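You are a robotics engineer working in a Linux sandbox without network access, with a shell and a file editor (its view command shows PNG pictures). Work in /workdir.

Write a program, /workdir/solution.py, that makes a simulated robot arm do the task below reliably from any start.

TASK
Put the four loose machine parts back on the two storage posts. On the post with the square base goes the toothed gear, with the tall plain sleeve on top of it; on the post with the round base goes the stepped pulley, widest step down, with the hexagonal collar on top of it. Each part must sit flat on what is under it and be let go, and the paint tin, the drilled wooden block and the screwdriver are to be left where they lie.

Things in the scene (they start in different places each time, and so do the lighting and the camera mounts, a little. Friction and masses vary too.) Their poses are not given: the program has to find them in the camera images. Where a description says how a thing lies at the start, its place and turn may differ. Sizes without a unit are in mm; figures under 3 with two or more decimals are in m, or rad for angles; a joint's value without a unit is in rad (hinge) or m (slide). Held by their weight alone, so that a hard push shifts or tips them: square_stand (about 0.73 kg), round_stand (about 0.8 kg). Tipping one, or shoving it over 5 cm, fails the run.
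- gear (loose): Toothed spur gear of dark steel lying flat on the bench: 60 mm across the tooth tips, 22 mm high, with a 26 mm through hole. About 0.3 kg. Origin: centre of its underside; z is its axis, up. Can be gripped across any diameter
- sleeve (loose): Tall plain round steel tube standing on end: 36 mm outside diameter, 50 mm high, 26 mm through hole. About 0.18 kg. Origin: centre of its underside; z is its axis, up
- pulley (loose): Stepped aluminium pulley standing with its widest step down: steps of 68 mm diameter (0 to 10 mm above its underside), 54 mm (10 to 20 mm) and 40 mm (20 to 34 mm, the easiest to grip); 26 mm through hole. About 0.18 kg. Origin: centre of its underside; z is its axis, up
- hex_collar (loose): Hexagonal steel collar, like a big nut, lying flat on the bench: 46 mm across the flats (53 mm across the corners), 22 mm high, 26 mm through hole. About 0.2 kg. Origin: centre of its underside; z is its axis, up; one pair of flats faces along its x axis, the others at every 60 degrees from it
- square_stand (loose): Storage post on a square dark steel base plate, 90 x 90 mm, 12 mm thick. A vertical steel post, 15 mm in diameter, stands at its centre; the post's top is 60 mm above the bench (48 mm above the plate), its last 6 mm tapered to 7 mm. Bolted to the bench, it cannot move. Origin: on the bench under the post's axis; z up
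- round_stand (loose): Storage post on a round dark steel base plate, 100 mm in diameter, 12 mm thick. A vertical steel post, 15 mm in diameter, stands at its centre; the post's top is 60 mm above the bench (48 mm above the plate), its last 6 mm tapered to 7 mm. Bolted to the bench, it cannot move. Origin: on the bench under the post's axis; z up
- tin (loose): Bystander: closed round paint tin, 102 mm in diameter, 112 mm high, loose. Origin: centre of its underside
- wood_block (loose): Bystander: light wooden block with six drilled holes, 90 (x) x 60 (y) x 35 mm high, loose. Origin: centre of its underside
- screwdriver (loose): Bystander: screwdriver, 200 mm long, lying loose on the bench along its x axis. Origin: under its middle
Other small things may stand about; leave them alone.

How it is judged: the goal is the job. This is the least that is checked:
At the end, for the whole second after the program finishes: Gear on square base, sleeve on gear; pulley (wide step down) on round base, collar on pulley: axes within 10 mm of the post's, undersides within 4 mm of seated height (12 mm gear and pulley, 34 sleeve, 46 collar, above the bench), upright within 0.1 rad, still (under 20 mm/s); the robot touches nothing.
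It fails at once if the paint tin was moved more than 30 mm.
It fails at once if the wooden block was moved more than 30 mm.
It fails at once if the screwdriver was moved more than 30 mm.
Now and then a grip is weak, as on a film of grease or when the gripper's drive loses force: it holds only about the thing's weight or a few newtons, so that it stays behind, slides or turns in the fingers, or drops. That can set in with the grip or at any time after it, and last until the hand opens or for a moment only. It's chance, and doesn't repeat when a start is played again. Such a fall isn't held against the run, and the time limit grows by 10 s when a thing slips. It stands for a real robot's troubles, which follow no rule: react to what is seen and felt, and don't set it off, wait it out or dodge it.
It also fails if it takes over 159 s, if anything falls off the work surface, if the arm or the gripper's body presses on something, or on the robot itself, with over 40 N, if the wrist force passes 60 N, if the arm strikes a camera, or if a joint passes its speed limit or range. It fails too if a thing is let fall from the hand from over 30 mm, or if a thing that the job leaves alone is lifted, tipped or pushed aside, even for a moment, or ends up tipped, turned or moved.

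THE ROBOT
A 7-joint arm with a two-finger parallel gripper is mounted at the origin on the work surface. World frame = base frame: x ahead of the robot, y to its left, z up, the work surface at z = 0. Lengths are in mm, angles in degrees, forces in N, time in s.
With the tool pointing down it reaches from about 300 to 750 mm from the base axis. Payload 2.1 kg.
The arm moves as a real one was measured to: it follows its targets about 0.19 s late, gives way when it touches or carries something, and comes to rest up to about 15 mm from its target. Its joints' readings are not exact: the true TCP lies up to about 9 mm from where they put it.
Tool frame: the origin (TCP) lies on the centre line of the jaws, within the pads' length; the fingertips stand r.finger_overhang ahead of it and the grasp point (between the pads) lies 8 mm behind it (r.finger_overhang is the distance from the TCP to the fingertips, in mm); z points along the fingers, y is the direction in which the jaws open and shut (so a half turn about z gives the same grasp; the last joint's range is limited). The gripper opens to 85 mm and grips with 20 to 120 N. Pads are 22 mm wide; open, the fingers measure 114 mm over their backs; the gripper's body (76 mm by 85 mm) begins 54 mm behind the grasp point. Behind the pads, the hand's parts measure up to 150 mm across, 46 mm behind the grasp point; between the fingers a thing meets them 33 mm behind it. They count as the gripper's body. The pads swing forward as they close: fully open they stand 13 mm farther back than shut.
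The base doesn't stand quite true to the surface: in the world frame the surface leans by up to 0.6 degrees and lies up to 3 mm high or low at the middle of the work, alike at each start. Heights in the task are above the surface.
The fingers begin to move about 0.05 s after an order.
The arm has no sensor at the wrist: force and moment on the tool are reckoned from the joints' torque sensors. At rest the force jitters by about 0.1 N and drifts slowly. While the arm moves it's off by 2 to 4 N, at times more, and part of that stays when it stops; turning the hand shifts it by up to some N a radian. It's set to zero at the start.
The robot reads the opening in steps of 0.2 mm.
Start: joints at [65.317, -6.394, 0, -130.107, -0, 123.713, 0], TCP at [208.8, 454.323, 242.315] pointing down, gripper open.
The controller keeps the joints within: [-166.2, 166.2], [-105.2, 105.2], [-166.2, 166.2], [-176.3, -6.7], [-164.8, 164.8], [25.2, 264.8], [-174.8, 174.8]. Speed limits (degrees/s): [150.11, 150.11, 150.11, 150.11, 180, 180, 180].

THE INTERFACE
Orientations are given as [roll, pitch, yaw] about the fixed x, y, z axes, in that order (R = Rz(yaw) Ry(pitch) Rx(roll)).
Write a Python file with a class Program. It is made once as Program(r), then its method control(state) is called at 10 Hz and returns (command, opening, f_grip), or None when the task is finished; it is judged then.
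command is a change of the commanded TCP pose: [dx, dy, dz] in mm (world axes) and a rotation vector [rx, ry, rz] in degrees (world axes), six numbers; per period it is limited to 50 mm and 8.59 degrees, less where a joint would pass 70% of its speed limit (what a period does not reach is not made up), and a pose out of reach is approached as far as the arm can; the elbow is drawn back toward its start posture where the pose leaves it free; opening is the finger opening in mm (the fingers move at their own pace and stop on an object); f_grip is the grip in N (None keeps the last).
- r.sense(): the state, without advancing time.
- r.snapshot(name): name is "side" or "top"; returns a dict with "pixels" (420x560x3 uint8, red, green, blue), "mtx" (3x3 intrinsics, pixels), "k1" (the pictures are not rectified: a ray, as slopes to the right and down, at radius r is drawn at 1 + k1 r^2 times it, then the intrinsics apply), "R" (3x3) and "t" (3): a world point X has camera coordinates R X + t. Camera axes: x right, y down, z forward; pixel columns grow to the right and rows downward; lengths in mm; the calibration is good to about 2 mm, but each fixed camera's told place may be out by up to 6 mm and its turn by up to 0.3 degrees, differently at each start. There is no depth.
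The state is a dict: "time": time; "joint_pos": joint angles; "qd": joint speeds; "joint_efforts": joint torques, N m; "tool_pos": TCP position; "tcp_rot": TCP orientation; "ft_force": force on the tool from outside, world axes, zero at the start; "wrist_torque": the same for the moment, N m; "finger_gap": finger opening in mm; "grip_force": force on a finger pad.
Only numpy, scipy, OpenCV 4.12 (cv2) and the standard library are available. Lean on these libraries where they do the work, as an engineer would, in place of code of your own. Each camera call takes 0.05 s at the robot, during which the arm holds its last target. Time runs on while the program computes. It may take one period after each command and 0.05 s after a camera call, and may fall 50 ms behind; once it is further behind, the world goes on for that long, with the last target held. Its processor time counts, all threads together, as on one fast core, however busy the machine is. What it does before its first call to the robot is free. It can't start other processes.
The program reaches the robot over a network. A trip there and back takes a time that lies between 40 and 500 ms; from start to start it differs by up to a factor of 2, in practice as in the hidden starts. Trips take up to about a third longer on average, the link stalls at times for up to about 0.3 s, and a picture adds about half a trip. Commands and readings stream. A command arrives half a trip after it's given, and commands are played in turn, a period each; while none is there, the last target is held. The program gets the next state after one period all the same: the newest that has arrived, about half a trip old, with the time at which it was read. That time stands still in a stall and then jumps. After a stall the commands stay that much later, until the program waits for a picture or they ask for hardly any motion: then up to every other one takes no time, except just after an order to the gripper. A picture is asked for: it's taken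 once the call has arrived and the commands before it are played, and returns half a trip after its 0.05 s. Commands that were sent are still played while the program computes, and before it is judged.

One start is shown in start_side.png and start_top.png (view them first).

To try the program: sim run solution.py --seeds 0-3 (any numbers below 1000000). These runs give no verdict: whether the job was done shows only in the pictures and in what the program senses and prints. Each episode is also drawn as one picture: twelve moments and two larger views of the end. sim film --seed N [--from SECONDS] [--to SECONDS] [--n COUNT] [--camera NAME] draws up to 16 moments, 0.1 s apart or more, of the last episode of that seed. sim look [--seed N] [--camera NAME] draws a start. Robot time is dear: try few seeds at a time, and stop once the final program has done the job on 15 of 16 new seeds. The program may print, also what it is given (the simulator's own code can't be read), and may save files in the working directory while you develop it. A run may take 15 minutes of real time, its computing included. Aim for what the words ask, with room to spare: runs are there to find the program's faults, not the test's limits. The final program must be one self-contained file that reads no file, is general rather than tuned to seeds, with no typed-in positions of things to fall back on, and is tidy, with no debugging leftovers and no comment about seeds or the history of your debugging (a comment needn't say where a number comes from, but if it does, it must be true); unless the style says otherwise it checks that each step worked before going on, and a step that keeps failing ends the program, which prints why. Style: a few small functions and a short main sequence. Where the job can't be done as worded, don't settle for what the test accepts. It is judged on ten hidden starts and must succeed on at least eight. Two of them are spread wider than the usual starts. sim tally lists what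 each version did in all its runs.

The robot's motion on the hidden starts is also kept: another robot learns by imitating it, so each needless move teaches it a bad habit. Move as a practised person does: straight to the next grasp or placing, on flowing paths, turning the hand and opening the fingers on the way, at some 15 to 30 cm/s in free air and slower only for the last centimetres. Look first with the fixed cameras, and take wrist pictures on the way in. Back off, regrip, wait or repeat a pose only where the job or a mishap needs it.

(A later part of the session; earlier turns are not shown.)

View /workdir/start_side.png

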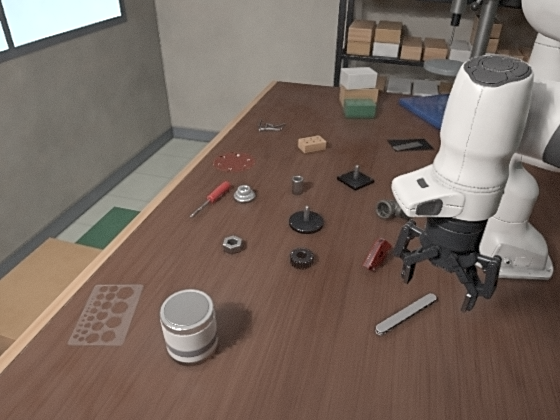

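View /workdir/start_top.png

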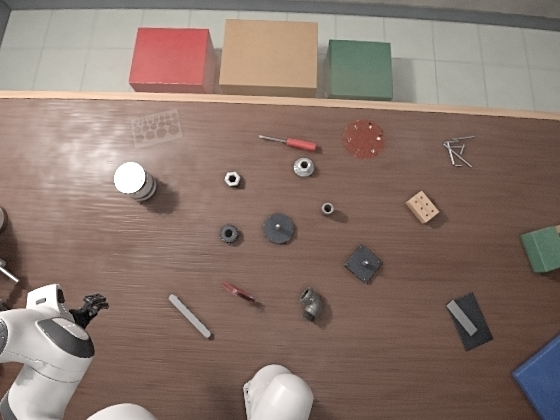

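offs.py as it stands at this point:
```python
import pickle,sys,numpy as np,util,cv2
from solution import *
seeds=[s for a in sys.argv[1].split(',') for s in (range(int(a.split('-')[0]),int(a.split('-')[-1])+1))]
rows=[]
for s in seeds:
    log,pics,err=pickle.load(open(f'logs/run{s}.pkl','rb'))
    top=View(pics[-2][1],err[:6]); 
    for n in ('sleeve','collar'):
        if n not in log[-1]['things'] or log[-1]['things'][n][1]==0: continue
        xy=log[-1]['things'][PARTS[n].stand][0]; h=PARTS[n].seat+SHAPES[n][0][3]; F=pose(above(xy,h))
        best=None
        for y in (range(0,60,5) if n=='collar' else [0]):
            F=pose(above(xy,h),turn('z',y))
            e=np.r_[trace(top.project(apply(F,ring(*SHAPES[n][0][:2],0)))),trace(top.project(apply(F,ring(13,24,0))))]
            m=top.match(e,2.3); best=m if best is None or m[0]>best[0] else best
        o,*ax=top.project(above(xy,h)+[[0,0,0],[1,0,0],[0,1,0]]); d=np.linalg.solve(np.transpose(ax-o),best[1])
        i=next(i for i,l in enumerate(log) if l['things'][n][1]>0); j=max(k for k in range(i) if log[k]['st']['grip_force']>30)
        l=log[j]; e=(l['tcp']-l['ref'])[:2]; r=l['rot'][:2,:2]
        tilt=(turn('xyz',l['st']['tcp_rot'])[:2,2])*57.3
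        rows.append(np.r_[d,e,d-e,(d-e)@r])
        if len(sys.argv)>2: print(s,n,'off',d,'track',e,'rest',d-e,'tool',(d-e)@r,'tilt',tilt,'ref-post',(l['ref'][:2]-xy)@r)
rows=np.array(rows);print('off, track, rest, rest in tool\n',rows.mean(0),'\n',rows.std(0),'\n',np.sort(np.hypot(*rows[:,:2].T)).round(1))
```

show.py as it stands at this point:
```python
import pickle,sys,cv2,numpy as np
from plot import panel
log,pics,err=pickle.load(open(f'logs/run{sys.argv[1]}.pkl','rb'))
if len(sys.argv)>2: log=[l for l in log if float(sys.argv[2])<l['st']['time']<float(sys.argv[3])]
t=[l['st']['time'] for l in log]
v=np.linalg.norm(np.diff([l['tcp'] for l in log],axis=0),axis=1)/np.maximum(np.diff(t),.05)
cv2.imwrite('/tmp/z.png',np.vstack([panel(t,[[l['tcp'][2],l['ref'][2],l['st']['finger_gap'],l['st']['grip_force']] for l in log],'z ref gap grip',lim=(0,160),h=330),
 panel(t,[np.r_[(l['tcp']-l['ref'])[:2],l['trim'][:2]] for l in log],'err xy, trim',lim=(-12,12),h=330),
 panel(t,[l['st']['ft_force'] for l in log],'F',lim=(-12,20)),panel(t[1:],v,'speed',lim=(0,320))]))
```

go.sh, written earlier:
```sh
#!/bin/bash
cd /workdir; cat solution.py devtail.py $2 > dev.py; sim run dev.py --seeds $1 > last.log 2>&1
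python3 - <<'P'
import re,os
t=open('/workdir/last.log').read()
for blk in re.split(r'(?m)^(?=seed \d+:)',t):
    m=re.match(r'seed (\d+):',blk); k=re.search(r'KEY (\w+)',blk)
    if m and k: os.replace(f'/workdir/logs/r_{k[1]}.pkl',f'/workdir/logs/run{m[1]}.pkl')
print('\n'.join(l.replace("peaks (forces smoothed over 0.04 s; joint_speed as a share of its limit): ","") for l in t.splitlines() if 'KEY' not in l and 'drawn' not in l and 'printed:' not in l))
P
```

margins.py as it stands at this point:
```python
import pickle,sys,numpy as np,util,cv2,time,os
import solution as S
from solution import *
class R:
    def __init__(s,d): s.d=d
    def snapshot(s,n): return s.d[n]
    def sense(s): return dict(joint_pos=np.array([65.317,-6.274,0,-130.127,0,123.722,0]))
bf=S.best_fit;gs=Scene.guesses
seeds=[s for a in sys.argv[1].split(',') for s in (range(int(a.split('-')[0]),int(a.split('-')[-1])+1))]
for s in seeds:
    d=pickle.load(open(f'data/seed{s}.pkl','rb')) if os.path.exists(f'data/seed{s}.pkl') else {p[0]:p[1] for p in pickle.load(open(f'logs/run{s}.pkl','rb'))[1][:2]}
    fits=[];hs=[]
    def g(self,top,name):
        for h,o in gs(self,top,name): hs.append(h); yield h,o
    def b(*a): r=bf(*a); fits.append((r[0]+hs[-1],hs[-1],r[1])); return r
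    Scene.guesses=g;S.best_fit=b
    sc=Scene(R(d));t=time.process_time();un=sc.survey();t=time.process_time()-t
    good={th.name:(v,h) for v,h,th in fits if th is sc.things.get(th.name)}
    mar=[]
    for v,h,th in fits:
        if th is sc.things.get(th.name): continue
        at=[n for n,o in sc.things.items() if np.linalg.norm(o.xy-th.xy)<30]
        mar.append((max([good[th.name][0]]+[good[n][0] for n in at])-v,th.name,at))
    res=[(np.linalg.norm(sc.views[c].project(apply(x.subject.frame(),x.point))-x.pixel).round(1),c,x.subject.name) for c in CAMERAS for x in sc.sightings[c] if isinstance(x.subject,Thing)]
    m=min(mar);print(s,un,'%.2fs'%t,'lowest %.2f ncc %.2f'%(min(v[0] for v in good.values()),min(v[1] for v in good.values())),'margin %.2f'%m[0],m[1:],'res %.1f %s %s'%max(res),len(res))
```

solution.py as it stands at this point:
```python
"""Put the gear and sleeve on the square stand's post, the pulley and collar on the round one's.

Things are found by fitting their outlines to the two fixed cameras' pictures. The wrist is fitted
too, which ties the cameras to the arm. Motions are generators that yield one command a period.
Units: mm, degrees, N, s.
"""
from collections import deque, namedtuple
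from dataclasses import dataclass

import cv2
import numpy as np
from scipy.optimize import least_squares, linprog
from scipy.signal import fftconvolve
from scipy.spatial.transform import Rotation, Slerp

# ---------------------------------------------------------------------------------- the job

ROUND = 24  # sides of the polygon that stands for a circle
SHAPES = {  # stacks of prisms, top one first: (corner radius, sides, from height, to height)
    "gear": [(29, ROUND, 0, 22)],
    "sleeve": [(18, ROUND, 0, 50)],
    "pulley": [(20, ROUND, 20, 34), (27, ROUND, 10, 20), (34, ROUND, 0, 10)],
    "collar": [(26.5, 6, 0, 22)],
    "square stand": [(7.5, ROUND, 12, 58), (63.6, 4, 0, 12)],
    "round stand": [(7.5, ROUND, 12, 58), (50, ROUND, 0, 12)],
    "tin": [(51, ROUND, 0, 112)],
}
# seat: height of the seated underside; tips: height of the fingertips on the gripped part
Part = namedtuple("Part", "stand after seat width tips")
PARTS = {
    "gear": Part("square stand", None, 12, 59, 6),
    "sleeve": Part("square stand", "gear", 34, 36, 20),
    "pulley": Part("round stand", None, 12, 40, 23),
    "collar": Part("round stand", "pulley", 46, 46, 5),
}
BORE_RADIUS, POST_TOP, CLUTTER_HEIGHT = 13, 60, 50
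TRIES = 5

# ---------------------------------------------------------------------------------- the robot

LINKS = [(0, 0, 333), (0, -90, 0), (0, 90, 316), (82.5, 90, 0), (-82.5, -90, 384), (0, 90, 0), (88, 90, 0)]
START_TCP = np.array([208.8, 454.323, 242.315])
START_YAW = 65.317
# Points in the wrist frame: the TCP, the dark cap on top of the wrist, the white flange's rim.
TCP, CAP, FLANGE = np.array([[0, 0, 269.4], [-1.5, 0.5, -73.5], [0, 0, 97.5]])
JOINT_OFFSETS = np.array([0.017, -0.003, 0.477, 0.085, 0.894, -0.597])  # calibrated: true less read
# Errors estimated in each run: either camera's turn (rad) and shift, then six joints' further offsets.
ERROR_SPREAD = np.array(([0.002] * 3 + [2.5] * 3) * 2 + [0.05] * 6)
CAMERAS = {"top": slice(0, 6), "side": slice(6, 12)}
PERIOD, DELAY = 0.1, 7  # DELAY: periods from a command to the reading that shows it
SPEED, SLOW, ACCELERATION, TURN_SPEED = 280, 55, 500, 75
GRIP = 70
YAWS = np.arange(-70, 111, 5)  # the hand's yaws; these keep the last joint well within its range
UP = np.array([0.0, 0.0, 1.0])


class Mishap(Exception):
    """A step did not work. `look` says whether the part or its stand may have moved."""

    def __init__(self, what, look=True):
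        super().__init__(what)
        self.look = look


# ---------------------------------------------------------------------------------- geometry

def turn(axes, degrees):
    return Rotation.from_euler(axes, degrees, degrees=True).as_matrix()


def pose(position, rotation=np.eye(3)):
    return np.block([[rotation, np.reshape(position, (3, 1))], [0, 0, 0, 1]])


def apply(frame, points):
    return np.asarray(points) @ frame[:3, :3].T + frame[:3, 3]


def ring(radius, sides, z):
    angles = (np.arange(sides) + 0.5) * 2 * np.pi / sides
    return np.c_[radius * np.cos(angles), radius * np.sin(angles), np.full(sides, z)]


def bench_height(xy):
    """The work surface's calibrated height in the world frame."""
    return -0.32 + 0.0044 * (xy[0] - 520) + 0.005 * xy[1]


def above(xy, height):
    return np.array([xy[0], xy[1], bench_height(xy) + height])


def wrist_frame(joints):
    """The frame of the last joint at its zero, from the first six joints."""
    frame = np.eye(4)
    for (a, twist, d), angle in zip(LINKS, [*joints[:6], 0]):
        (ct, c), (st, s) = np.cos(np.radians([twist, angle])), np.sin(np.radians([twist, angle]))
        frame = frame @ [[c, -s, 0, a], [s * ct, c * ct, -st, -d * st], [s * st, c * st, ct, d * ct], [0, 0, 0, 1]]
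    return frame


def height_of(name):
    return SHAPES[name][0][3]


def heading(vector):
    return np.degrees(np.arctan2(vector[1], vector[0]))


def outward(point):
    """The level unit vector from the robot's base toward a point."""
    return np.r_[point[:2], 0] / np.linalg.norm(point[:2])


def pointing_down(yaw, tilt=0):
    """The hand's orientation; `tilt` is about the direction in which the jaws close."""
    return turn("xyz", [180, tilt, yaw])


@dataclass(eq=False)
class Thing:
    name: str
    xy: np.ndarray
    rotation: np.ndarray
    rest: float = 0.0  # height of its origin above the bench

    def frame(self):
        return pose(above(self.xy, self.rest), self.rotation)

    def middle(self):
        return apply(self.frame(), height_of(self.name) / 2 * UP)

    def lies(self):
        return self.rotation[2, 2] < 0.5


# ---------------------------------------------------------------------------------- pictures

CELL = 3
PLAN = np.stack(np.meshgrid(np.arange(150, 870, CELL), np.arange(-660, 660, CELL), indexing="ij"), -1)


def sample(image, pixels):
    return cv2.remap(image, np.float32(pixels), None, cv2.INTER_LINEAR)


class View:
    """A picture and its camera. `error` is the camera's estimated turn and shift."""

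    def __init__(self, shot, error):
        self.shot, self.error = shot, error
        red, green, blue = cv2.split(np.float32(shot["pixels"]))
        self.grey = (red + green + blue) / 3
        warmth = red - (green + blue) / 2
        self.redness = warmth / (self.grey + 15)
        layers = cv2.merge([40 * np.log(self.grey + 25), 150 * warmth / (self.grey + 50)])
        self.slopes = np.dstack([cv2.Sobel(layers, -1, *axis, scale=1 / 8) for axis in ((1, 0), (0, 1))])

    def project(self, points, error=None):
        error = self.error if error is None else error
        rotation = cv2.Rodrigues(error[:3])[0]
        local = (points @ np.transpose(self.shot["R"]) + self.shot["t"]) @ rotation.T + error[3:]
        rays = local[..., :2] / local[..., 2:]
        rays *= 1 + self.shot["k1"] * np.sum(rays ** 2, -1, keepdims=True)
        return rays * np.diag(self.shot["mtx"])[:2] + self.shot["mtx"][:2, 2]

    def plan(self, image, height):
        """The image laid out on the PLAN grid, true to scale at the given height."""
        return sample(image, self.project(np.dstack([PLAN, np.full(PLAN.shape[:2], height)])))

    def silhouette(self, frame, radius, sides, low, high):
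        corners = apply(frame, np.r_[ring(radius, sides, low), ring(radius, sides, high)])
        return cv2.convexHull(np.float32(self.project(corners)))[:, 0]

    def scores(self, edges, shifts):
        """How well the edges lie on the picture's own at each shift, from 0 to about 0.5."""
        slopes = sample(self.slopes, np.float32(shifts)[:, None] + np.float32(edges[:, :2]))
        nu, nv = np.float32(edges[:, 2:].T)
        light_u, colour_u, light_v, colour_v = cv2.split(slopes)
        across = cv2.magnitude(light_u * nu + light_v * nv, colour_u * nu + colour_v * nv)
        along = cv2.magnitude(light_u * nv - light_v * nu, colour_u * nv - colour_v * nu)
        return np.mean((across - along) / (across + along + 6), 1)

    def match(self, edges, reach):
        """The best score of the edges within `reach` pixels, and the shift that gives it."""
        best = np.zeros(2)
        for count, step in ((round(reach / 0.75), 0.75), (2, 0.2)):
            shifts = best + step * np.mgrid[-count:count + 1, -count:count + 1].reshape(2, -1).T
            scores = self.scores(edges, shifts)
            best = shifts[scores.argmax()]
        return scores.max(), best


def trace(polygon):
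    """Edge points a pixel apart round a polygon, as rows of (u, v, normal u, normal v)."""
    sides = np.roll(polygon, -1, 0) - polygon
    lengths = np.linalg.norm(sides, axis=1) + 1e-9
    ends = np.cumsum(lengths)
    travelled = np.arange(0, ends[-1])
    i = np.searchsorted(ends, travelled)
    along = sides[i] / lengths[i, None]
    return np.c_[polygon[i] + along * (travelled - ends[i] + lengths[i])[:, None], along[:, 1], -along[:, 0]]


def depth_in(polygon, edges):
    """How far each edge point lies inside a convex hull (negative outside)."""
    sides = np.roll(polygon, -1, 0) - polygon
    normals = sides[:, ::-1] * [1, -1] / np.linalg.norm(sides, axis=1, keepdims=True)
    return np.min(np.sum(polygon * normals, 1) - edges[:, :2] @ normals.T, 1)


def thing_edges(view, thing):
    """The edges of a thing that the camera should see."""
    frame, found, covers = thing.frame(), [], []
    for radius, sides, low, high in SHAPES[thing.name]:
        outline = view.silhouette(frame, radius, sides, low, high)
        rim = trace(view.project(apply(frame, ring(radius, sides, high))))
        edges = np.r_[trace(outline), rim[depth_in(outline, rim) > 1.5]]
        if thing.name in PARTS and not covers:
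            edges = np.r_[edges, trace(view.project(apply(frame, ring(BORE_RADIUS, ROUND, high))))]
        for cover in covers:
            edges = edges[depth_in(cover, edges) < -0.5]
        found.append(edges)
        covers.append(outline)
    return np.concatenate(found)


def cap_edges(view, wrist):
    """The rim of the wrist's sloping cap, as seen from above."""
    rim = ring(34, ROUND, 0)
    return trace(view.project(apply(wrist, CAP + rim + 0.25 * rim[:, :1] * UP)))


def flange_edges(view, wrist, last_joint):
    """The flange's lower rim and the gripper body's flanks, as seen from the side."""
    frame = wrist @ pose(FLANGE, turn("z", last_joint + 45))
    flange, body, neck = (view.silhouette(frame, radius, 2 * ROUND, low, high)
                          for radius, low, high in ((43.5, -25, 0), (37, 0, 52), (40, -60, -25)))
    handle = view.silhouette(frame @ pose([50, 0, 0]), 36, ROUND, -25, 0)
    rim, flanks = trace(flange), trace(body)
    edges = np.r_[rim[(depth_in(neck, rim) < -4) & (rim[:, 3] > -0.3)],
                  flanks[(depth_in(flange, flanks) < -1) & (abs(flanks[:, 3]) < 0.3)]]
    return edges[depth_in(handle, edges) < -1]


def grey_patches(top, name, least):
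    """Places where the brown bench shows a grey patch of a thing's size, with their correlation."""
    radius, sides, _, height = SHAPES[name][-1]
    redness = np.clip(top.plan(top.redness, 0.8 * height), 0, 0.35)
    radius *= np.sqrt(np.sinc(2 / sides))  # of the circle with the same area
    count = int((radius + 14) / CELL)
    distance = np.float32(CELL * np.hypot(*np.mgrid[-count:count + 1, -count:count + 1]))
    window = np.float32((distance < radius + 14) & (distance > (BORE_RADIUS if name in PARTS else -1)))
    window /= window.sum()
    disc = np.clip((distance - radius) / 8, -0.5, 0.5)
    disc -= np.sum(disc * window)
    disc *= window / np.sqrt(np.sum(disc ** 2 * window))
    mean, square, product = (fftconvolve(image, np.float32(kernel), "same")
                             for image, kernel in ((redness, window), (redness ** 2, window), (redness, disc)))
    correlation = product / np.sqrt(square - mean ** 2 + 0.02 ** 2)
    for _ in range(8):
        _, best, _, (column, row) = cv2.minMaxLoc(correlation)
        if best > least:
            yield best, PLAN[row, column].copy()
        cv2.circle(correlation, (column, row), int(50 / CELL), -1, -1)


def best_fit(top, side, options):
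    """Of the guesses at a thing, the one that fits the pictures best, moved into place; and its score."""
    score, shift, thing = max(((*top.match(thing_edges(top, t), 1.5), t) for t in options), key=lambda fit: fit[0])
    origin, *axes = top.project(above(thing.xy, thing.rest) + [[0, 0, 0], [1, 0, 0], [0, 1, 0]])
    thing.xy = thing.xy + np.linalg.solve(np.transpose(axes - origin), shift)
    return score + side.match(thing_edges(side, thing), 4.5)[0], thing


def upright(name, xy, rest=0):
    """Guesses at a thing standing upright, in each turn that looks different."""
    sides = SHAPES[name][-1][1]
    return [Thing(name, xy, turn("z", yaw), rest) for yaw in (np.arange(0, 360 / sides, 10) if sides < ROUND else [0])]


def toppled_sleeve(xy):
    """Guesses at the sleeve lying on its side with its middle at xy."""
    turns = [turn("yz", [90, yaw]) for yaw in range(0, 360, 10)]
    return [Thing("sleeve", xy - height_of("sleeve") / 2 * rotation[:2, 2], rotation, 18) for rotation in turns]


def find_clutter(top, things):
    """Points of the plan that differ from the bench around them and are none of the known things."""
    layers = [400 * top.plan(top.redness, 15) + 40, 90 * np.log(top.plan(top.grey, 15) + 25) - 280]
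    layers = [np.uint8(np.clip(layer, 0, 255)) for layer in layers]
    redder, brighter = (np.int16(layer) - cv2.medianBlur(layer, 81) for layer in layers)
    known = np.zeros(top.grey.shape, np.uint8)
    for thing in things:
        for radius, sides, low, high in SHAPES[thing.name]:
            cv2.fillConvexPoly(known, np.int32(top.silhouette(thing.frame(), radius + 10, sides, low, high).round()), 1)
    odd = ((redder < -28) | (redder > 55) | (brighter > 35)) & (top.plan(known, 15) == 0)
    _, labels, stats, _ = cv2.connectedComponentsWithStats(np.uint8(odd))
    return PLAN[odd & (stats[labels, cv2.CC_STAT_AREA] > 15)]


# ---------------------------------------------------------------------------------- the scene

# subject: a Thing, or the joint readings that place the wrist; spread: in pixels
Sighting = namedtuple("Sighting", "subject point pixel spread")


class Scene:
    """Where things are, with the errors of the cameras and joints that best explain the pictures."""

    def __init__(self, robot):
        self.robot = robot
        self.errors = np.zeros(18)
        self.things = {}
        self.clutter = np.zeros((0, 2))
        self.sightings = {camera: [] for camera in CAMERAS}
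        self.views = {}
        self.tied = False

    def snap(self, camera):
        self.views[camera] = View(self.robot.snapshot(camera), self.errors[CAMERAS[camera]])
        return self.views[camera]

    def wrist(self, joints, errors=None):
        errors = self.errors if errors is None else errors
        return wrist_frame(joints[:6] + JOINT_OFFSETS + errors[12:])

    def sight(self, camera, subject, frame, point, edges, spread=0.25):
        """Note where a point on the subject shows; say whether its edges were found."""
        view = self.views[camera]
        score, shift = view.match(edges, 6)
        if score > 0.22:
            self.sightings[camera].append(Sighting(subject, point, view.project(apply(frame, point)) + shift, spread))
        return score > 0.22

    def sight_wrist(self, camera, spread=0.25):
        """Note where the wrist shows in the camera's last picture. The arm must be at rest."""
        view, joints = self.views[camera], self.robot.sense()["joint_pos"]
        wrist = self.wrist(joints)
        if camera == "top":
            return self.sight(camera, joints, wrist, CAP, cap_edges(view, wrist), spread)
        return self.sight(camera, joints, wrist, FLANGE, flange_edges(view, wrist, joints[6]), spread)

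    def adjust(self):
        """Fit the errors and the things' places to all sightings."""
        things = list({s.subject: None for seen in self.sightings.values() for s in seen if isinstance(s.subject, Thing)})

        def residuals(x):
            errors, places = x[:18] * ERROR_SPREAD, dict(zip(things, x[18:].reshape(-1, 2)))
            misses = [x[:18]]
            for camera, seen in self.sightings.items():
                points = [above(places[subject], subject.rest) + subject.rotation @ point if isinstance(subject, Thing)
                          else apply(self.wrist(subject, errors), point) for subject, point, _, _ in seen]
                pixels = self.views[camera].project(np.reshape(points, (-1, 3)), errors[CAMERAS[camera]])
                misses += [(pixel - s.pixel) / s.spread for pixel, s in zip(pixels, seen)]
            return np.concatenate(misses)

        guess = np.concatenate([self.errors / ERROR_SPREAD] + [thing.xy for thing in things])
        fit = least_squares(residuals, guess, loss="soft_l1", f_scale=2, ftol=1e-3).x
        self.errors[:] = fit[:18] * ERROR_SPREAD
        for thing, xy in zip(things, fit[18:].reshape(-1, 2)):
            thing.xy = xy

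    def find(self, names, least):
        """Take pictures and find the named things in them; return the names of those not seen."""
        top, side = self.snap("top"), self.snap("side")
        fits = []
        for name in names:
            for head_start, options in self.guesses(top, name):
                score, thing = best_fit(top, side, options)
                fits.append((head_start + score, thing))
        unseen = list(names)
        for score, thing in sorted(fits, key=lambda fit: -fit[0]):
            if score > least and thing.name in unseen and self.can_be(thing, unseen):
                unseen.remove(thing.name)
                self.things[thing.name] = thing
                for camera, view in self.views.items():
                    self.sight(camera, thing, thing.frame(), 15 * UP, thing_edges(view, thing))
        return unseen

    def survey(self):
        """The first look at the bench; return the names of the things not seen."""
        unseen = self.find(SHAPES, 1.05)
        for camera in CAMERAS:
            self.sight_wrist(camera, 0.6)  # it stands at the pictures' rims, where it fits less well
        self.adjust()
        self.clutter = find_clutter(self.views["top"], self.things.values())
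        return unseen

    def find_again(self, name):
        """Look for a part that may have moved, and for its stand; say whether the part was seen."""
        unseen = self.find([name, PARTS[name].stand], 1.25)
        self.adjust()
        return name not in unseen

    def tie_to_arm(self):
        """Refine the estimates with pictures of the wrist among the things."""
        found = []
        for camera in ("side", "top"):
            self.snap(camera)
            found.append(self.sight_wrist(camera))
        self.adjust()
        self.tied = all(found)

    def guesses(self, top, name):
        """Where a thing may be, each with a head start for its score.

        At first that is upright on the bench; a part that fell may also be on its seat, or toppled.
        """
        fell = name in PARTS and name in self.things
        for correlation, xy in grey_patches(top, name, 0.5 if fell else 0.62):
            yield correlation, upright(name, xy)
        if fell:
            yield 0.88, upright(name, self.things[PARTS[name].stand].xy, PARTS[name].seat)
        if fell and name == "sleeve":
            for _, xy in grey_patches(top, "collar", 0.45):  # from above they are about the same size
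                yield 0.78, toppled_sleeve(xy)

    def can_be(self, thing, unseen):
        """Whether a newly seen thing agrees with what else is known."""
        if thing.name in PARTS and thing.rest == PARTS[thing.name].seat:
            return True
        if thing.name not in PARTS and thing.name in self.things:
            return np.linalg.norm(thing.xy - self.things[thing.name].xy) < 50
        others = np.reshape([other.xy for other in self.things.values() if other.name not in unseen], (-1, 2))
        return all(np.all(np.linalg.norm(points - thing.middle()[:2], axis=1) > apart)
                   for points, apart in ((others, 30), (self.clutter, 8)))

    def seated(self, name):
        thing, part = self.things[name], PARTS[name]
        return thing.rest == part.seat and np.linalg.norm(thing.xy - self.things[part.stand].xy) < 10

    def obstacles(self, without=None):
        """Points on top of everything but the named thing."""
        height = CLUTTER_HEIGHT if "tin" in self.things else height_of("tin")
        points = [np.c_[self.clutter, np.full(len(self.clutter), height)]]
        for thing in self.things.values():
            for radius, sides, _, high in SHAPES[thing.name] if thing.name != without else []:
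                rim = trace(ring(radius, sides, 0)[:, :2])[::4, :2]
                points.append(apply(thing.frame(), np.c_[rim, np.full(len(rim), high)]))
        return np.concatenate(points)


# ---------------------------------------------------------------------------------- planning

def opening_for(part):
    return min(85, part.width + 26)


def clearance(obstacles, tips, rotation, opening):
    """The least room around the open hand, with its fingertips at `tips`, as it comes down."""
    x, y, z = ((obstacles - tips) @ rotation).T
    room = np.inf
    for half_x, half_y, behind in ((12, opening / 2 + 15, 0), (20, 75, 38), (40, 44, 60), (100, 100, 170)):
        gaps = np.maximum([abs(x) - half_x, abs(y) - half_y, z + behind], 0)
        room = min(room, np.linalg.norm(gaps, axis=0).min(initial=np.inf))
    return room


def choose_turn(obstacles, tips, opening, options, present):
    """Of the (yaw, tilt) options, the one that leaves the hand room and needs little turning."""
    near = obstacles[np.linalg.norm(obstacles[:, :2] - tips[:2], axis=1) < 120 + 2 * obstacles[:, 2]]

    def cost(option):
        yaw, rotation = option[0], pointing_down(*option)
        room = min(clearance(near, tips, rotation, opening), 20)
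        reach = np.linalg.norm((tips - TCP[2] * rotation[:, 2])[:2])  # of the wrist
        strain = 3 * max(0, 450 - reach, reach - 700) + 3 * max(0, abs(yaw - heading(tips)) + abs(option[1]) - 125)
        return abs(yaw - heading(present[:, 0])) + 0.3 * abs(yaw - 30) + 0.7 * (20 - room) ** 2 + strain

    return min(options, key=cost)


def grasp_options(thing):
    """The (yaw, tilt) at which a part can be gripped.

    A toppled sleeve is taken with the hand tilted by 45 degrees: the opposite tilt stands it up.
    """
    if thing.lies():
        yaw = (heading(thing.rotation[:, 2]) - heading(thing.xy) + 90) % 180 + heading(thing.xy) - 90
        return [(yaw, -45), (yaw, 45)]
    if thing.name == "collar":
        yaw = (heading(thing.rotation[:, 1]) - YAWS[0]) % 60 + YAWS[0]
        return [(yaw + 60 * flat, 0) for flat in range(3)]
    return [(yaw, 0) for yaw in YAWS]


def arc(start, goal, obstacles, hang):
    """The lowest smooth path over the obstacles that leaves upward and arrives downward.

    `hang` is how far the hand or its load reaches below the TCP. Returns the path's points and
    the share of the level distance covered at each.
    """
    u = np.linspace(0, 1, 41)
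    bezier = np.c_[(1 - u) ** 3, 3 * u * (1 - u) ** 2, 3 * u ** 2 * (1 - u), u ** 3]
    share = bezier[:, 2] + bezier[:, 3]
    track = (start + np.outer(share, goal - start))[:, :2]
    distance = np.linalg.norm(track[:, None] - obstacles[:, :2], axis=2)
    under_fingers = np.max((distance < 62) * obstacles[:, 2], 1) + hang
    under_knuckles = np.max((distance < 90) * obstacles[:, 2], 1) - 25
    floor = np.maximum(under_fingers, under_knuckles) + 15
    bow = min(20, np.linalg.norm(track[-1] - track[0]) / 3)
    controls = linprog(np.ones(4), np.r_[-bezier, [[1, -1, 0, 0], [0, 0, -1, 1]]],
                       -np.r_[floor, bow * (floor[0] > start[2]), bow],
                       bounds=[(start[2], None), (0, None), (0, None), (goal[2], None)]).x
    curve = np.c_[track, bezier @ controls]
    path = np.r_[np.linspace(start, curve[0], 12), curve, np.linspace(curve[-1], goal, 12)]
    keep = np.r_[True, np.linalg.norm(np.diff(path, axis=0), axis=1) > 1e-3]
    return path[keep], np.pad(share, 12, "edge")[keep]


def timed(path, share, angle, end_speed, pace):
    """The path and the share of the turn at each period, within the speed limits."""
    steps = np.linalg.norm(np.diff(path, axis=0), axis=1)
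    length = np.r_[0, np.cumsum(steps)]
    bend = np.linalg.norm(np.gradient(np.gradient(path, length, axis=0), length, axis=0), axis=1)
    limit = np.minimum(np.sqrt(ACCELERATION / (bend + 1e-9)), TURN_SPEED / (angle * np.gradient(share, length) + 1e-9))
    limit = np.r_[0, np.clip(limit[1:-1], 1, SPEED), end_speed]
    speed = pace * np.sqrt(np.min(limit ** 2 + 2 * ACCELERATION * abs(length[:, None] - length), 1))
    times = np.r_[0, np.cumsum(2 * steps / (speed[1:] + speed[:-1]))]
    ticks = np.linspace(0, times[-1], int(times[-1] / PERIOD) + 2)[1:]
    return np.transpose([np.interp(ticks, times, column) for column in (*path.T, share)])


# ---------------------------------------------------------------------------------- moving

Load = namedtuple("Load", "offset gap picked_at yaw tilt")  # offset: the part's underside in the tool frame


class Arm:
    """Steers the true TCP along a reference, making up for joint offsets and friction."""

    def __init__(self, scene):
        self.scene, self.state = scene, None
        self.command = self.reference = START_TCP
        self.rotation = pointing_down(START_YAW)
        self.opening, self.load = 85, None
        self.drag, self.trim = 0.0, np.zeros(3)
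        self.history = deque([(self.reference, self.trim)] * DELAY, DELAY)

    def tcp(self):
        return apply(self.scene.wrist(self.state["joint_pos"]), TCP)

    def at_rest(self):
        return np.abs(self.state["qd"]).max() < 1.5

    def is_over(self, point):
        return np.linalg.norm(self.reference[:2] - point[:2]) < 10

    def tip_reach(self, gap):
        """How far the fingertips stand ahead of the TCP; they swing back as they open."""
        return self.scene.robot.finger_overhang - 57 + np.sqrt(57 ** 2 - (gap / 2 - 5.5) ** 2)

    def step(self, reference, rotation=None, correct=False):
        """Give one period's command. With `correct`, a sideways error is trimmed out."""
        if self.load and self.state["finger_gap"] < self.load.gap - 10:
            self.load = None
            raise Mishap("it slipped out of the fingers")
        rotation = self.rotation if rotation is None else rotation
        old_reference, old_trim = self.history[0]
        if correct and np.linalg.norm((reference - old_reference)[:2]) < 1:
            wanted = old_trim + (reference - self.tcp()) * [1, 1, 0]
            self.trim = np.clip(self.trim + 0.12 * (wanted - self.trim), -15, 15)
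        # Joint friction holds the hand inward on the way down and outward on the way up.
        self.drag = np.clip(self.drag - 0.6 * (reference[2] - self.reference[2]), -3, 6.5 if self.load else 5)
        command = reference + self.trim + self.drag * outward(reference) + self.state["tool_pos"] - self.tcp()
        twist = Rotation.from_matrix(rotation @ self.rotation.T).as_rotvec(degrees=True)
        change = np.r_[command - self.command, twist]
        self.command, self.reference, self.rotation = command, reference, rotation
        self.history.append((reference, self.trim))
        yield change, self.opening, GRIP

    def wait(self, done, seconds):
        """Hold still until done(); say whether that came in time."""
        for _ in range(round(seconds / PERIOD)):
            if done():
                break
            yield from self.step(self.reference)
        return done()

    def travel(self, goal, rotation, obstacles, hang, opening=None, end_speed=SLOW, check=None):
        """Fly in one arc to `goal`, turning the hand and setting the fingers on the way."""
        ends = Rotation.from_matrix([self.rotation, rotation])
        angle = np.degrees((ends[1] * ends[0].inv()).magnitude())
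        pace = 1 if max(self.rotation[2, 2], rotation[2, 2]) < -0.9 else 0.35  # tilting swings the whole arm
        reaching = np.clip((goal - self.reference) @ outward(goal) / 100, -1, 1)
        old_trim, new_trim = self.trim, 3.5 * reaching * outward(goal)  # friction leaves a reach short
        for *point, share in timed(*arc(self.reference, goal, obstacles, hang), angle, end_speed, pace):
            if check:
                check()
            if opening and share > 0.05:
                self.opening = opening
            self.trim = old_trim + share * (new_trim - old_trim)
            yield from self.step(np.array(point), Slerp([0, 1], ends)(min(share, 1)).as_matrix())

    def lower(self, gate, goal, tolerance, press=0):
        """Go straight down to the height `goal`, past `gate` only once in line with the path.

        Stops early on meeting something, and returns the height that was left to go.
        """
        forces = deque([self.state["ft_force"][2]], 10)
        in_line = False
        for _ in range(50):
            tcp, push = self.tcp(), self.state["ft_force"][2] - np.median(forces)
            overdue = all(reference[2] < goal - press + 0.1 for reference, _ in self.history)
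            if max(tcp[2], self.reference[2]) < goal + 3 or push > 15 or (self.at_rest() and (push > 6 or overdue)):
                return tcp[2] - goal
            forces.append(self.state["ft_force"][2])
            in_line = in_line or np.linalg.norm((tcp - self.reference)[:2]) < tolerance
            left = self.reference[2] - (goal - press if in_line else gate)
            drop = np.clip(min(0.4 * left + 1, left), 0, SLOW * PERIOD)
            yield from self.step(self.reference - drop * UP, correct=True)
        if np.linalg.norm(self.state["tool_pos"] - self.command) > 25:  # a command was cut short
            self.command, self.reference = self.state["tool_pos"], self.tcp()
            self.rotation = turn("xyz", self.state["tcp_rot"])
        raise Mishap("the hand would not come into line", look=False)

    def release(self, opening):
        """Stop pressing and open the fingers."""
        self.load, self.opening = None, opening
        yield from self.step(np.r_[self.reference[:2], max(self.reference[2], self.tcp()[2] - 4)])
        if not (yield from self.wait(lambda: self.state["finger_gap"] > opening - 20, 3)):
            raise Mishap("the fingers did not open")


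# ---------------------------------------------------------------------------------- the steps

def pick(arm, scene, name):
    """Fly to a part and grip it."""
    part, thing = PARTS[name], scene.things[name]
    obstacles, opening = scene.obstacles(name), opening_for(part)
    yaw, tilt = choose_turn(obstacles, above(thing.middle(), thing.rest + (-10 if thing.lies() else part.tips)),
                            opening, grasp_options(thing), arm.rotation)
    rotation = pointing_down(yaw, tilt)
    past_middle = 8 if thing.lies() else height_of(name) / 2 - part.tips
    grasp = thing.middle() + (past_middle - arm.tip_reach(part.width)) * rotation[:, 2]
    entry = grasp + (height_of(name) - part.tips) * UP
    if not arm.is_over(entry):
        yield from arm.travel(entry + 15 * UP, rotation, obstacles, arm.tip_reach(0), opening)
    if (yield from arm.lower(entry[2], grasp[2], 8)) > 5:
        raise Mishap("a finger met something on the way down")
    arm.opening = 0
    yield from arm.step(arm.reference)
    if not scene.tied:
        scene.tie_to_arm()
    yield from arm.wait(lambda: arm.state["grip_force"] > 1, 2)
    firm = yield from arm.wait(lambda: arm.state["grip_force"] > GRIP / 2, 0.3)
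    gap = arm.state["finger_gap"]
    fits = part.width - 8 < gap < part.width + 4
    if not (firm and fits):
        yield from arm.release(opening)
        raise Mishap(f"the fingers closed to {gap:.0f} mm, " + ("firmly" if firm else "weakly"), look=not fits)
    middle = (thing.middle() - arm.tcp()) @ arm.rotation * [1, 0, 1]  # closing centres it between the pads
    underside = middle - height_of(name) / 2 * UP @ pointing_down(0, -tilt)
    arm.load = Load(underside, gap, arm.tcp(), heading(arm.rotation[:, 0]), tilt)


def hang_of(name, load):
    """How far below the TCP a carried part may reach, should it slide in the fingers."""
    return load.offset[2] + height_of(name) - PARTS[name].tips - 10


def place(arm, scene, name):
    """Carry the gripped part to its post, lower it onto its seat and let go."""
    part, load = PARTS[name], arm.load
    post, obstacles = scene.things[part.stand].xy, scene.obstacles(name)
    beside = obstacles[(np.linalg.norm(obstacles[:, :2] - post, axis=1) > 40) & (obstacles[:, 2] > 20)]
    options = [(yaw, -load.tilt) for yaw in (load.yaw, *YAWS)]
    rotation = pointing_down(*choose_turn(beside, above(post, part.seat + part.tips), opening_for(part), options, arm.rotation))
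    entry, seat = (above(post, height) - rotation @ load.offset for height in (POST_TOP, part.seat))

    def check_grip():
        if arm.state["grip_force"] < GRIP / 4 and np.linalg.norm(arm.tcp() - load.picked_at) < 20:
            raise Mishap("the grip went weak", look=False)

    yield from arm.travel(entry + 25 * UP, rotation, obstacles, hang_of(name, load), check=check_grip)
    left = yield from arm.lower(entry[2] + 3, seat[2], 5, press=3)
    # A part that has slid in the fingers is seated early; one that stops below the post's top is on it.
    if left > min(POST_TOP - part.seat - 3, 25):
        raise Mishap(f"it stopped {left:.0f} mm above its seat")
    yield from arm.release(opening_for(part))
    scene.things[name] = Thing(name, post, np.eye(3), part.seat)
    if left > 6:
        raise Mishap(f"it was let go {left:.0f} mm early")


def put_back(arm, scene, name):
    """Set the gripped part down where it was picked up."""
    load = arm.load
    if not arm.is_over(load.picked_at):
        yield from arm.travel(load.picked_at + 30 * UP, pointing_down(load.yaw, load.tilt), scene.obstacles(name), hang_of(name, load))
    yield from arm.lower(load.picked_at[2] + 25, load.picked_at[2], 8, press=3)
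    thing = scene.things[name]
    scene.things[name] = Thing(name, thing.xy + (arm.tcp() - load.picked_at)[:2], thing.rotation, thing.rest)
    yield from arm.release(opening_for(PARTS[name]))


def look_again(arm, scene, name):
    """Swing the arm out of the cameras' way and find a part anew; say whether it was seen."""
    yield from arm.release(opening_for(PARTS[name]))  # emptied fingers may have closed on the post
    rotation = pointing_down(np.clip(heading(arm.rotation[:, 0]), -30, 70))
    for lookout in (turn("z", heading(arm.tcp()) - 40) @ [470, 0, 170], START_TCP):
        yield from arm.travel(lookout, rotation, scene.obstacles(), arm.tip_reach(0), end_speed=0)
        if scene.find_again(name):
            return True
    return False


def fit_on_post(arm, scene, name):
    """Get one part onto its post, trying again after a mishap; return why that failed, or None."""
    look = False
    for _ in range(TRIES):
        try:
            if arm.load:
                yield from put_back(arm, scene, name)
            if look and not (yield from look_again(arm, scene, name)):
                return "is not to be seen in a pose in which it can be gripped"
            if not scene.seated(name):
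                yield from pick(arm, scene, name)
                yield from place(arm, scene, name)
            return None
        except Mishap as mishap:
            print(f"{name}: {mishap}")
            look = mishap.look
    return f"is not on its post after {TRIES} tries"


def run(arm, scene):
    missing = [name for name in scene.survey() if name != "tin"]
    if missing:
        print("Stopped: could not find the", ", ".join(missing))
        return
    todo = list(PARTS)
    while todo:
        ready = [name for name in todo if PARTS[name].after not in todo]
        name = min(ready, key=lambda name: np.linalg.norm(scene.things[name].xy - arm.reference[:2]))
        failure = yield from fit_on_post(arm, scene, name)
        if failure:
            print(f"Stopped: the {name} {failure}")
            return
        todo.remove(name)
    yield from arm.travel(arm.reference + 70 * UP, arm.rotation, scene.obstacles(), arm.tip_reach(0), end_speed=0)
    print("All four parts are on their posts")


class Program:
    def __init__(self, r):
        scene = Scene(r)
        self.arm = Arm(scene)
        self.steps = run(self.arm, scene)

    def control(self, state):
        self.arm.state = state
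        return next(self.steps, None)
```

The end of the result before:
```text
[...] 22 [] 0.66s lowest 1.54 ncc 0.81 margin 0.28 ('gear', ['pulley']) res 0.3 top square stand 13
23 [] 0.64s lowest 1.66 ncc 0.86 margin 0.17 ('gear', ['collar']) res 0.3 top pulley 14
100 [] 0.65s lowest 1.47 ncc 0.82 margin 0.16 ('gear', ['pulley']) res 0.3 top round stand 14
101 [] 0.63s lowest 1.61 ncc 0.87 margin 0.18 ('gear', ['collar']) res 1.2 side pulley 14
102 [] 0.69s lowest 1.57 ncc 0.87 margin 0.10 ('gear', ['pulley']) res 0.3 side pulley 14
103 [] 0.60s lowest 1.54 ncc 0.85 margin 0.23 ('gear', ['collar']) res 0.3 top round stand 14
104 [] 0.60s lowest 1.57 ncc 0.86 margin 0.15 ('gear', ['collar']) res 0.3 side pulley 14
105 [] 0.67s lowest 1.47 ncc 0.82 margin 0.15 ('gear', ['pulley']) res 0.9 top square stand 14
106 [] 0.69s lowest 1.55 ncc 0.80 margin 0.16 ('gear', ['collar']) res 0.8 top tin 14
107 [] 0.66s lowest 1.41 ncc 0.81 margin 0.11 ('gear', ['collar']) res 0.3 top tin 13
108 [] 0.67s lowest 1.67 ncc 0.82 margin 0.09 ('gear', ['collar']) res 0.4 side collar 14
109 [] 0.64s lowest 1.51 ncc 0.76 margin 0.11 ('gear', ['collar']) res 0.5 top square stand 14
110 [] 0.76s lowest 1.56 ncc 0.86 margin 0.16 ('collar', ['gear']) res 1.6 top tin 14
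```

```bash
cd /workdir; cat > bright.py <<'E'
exec(open('margins.py').read().split('bf=')[0])
out={}
for s in [*range(24),*range(100,111)]:
    d=pickle.load(open(f'data/seed{s}.pkl','rb')) if os.path.exists(f'data/seed{s}.pkl') else {p[0]:p[1] for p in pickle.load(open(f'logs/run{s}.pkl','rb'))[1][:2]}
    sc=Scene(R(d));sc.survey()
    for n in PARTS:
        F=sc.things[n].frame(); r=[]
        for v in sc.views.values():
            g=lambda rad,z:np.median(sample(v.grey,v.project(apply(F,ring(rad,24,z)))[None]))
            r.append(np.log(g(18 if n!='sleeve' else 15.5,22 if n!='sleeve' else 50)/g(50,0)))
        out.setdefault(n,[]).append(r+[sum(r)/2])
for n,r in out.items(): print(n,np.sort(r,0)[[0,1,17,-2,-1]].T)
E
OMP_NUM_THREADS=1 python3 bright.py
```

```text
gear [[-0.29 -0.27 -0.03  0.26  0.33]
 [-0.63 -0.62 -0.29  0.01  0.16]
 [-0.46 -0.39 -0.15  0.07  0.17]]
sleeve [[0.15 0.3  0.49 0.69 0.76]
 [0.03 0.09 0.37 0.63 0.63]
 [0.12 0.28 0.41 0.66 0.68]]
pulley [[0.39 0.49 0.6  0.89 0.93]
 [0.01 0.03 0.27 0.43 0.49]
 [0.28 0.32 0.44 0.62 0.71]]
collar [[0.41 0.43 0.6  0.75 0.77]
 [0.13 0.21 0.4  0.63 0.64]
 [0.27 0.36 0.49 0.62 0.63]]
```

```bash
cd /workdir; python3 - <<'E'
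s=open('solution.py').read()
def rep(a,b):
    global s
    assert a in s,a
    s=s.replace(a,b)
rep('''def best_fit(''','''def darkness(top, xy):
    """Positive if a part at xy has a dark face like the gear's, negative if a bright one."""
    face, bench = (np.median(sample(top.grey, top.project(above(xy, 0) + ring(radius, ROUND, z))[None]))
                   for radius, z in ((18, 22), (50, 0)))
    return np.clip(0.35 - np.log((face + 1) / (bench + 1)), -0.3, 0.3)


def best_fit(''')
rep("            yield correlation, upright(name, xy)","            yield correlation + (darkness(top, xy) / 2 if name == \"gear\" else 0), upright(name, xy)")
rep('''                self.things[thing.name] = thing
                for camera, view in self.views.items():
                    self.sight(camera, thing, thing.frame(), 15 * UP, thing_edges(view, thing))
''','''                self.add(best_fit(top, side, nudged(thing))[1])
''')
rep('''    def find(self, names''','''    def add(self, thing):
        self.things[thing.name] = thing
        spread = 1 if thing.name == "tin" else 0.25  # the tin's lid and label blur its fit
        for camera, view in self.views.items():
            self.sight(camera, thing, thing.frame(), 15 * UP, thing_edges(view, thing), spread)

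    def find(self, names''')
rep('''def find_clutter(''','''def nudged(thing):
    """Guesses turned a little from a thing's present pose."""
    return [replace(thing, rotation=turn("z", yaw) @ thing.rotation) for yaw in range(-4, 5, 2)]


def find_clutter(''')
rep("import dataclass","import dataclass, replace")
open('solution.py','w').write(s)
E
sed -i 's/def b(\*a): r=bf(\*a); fits.append((r\[0\]+hs\[-1\],hs\[-1\],r\[1\])); return r/def b(*a):\n        r=bf(*a)\n        if len(fits)<len(hs): fits.append((r[0]+hs[-1],hs[-1],r[1]))\n        return r/; s/if th is sc.things.get(th.name)}/if np.linalg.norm(th.xy-sc.things[th.name].xy)<25}/; s/if th is sc.things.get(th.name): continue/if np.linalg.norm(th.xy-sc.things[th.name].xy)<25: continue/' margins.py
OMP_NUM_THREADS=1 python3 margins.py 0-23,100-110; ./go.sh 16,20-23; python3 stats.py 16,20-23; python3 offs.py 16,20-23; python3 show.py 16
```

View /tmp/z.png

```text
0 [] 0.87s lowest 0.99 ncc 0.62 margin 0.12 ('tin', []) res 0.5 side round stand 14
1 [] 0.79s lowest 1.59 ncc 0.80 margin 0.38 ('square stand', ['round stand']) res 0.3 top pulley 14
2 [] 0.77s lowest 1.49 ncc 0.83 margin 0.26 ('gear', ['collar']) res 1.0 top square stand 14
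3 [] 0.73s lowest 1.60 ncc 0.85 margin 0.27 ('gear', ['collar']) res 0.4 side pulley 14
4 [] 0.70s lowest 1.58 ncc 0.75 margin 0.27 ('gear', ['pulley']) res 0.2 top tin 13
5 [] 0.72s lowest 1.60 ncc 0.84 margin 0.30 ('collar', ['gear']) res 0.5 side collar 14
6 [] 0.74s lowest 1.48 ncc 0.85 margin 0.27 ('gear', ['pulley']) res 0.4 top tin 14
7 [] 0.81s lowest 1.58 ncc 0.82 margin 0.27 ('gear', ['collar']) res 0.2 top tin 14
8 [] 0.91s lowest 1.64 ncc 0.81 margin 0.33 ('gear', ['collar']) res 0.3 top tin 14
9 [] 0.76s lowest 1.61 ncc 0.86 margin 0.28 ('round stand', ['square stand']) res 0.5 side sleeve 14
10 [] 0.74s lowest 1.53 ncc 0.86 margin 0.23 ('gear', ['collar']) res 0.4 top tin 14
11 [] 0.70s lowest 1.60 ncc 0.85 margin 0.30 ('round stand', ['square stand']) res 0.4 top tin 14
12 [] 0.66s lowest 1.51 ncc 0.85 margin 0.35 ('square stand', ['round stand']) res 0.7 side sleeve 14
13 [] 0.68s lowest 1.54 ncc 0.82 margin 0.27 ('tin', []) res 0.4 top tin 14
14 [] 0.72s lowest 1.58 ncc 0.85 margin 0.21 ('gear', ['pulley']) res 0.4 top sleeve 14
15 [] 0.77s lowest 1.62 ncc 0.86 margin 0.23 ('gear', ['pulley']) res 0.5 top tin 14
16 [] 0.74s lowest 1.51 ncc 0.85 margin 0.37 ('collar', ['gear']) res 0.4 top tin 14
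17 [] 0.67s lowest 1.61 ncc 0.84 margin 0.30 ('gear', ['collar']) res 0.5 top tin 14
18 [] 0.71s lowest 1.58 ncc 0.81 margin 0.34 ('gear', ['collar']) res 0.4 side collar 14
19 [] 0.71s lowest 1.62 ncc 0.88 margin 0.28 ('gear', ['collar']) res 0.6 top round stand 14
20 [] 0.71s lowest 1.54 ncc 0.81 margin 0.38 ('square stand', ['round stand']) res 0.2 top tin 14
21 [] 0.86s lowest 1.37 ncc 0.87 margin 0.34 ('gear', ['collar']) res 0.7 top tin 14
22 [] 0.70s lowest 1.54 ncc 0.81 margin 0.31 ('round stand', ['square stand']) res 0.4 top tin 13
23 [] 0.71s lowest 1.66 ncc 0.86 margin 0.39 ('square stand', ['round stand']) res 0.5 top tin 14
100 [] 0.72s lowest 1.47 ncc 0.82 margin 0.31 ('square stand', ['round stand']) res 0.4 top tin 14
101 [] 0.71s lowest 1.61 ncc 0.87 margin 0.26 ('gear', ['collar']) res 1.0 side pulley 14
102 [] 0.70s lowest 1.57 ncc 0.87 margin 0.28 ('round stand', ['square stand']) res 0.4 top pulley 14
103 [] 0.68s lowest 1.54 ncc 0.85 margin 0.30 ('gear', ['collar']) res 0.2 top round stand 14
104 [] 0.74s lowest 1.57 ncc 0.86 margin 0.31 ('gear', ['collar']) res 1.2 side pulley 14
105 [] 0.77s lowest 1.47 ncc 0.82 margin 0.34 ('gear', ['collar']) res 0.6 top tin 14
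106 [] 0.77s lowest 1.55 ncc 0.80 margin 0.37 ('gear', ['collar']) res 0.6 top tin 14
107 [] 0.76s lowest 1.41 ncc 0.81 margin 0.23 ('square stand', []) res 0.7 top tin 13
108 [] 0.71s lowest 1.67 ncc 0.82 margin 0.24 ('gear', ['collar']) res 0.5 side collar 14
109 [] 0.71s lowest 1.51 ncc 0.76 margin 0.23 ('tin', []) res 0.6 top tin 14
110 [] 0.75s lowest 1.56 ncc 0.86 margin 0.30 ('square stand', ['round stand']) res 0.8 top tin 14
seed 16: ran (40.39 s, 0.58 s of it while the program computed)
  {'wrist_N': 13.52, 'joint_speed': 0.36}
    All four parts are on their posts
    end at 35.2
seed 20: ran (42.43 s, 0.73 s of it while the program computed)
  {'wrist_N': 13.51, 'joint_speed': 0.33}
    All four parts are on their posts
    end at 36.7
seed 21: ran (43.75 s, 0.71 s of it while the program computed)
  {'wrist_N': 12.62, 'joint_speed': 0.4}
    All four parts are on their posts
    end at 39.9
seed 22: ran (42.18 s, 0.67 s of it while the program computed)
  {'wrist_N': 14.0, 'joint_speed': 0.4}
    sleeve: the grip went weak
    All four parts are on their posts
    end at 37.0
seed 23: ran (39.54 s, 0.51 s of it while the program computed)
  {'wrist_N': 11.91, 'joint_speed': 0.32}
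    All four parts are on their posts
    end at 34.2
5 run
pick dwell [14  5  0  1] dur 12.9 z-ref -0.7+-0.4
  rad [-19.5  -6.9   0.1   1.9   1.1   0.6   0.1  -0.2  -0.4  -0.4  -0.4] [38.1 16.5  5.3  2.5  1.8  1.3  1.1  0.9  1.   1.   1. ]
  tan [-57.1 -20.7  -1.4   2.3   0.5  -0.1  -0.1  -0.2  -0.2  -0.2  -0.2] [22.2 12.   3.7  1.4  1.3  1.3  1.2  1.2  1.2  1.2  1.2]
  trim r [2.  2.  2.  1.7 1.5 1.4 1.5 1.5 1.5 1.5 1.5] [2.5 2.5 2.5 2.5 2.5 2.4 2.4 2.4 2.4 2.4 2.4]
  trim t [-0.  -0.  -0.  -0.3 -0.4 -0.3 -0.3 -0.3 -0.3 -0.3 -0.3] [0.  0.  0.  0.2 0.4 0.5 0.6 0.6 0.6 0.6 0.6]
place dwell [20  1] dur 16.333333333333332 z-ref 2.4+-1.3
  rad [-15.1  -7.2  -3.7  -0.1   0.9   0.9   0.6   0.1  -0.   -0.2  -0.1] [39.3 16.8  5.1  2.5  1.8  1.7  1.4  1.2  1.4  1.4  1.4]
  tan [-42.8 -13.4  -0.3   1.7   0.9   0.5   0.4   0.2   0.2   0.2   0.2] [24.7 12.7  4.1  1.9  1.7  1.6  1.5  1.4  1.4  1.3  1.3]
  trim r [1.3 1.3 1.3 1.3 1.1 1.  0.9 0.9 0.9 1.  1. ] [2.8 2.8 2.9 2.8 2.5 2.3 2.2 2.2 2.3 2.3 2.3]
  trim t [ 0.   0.   0.  -0.3 -0.5 -0.5 -0.5 -0.5 -0.5 -0.5 -0.5] [0.  0.  0.  0.3 0.6 0.7 0.9 1.  1.1 1.1 1.1]
final offsets [0.6 0.6 1.3 1.4 2.1 3.3 3.5 4.3 5.1 7.3]
off, track, rest, rest in tool
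 [2.33 0.42 1.9  0.33 0.43 0.1  0.35 0.46] 
 [1.41 1.57 0.93 1.25 1.11 0.78 1.04 0.79] 
 [0.6 0.6 1.3 2.2 2.5 3.4 3.6 4.1 4.5 4.9]
```

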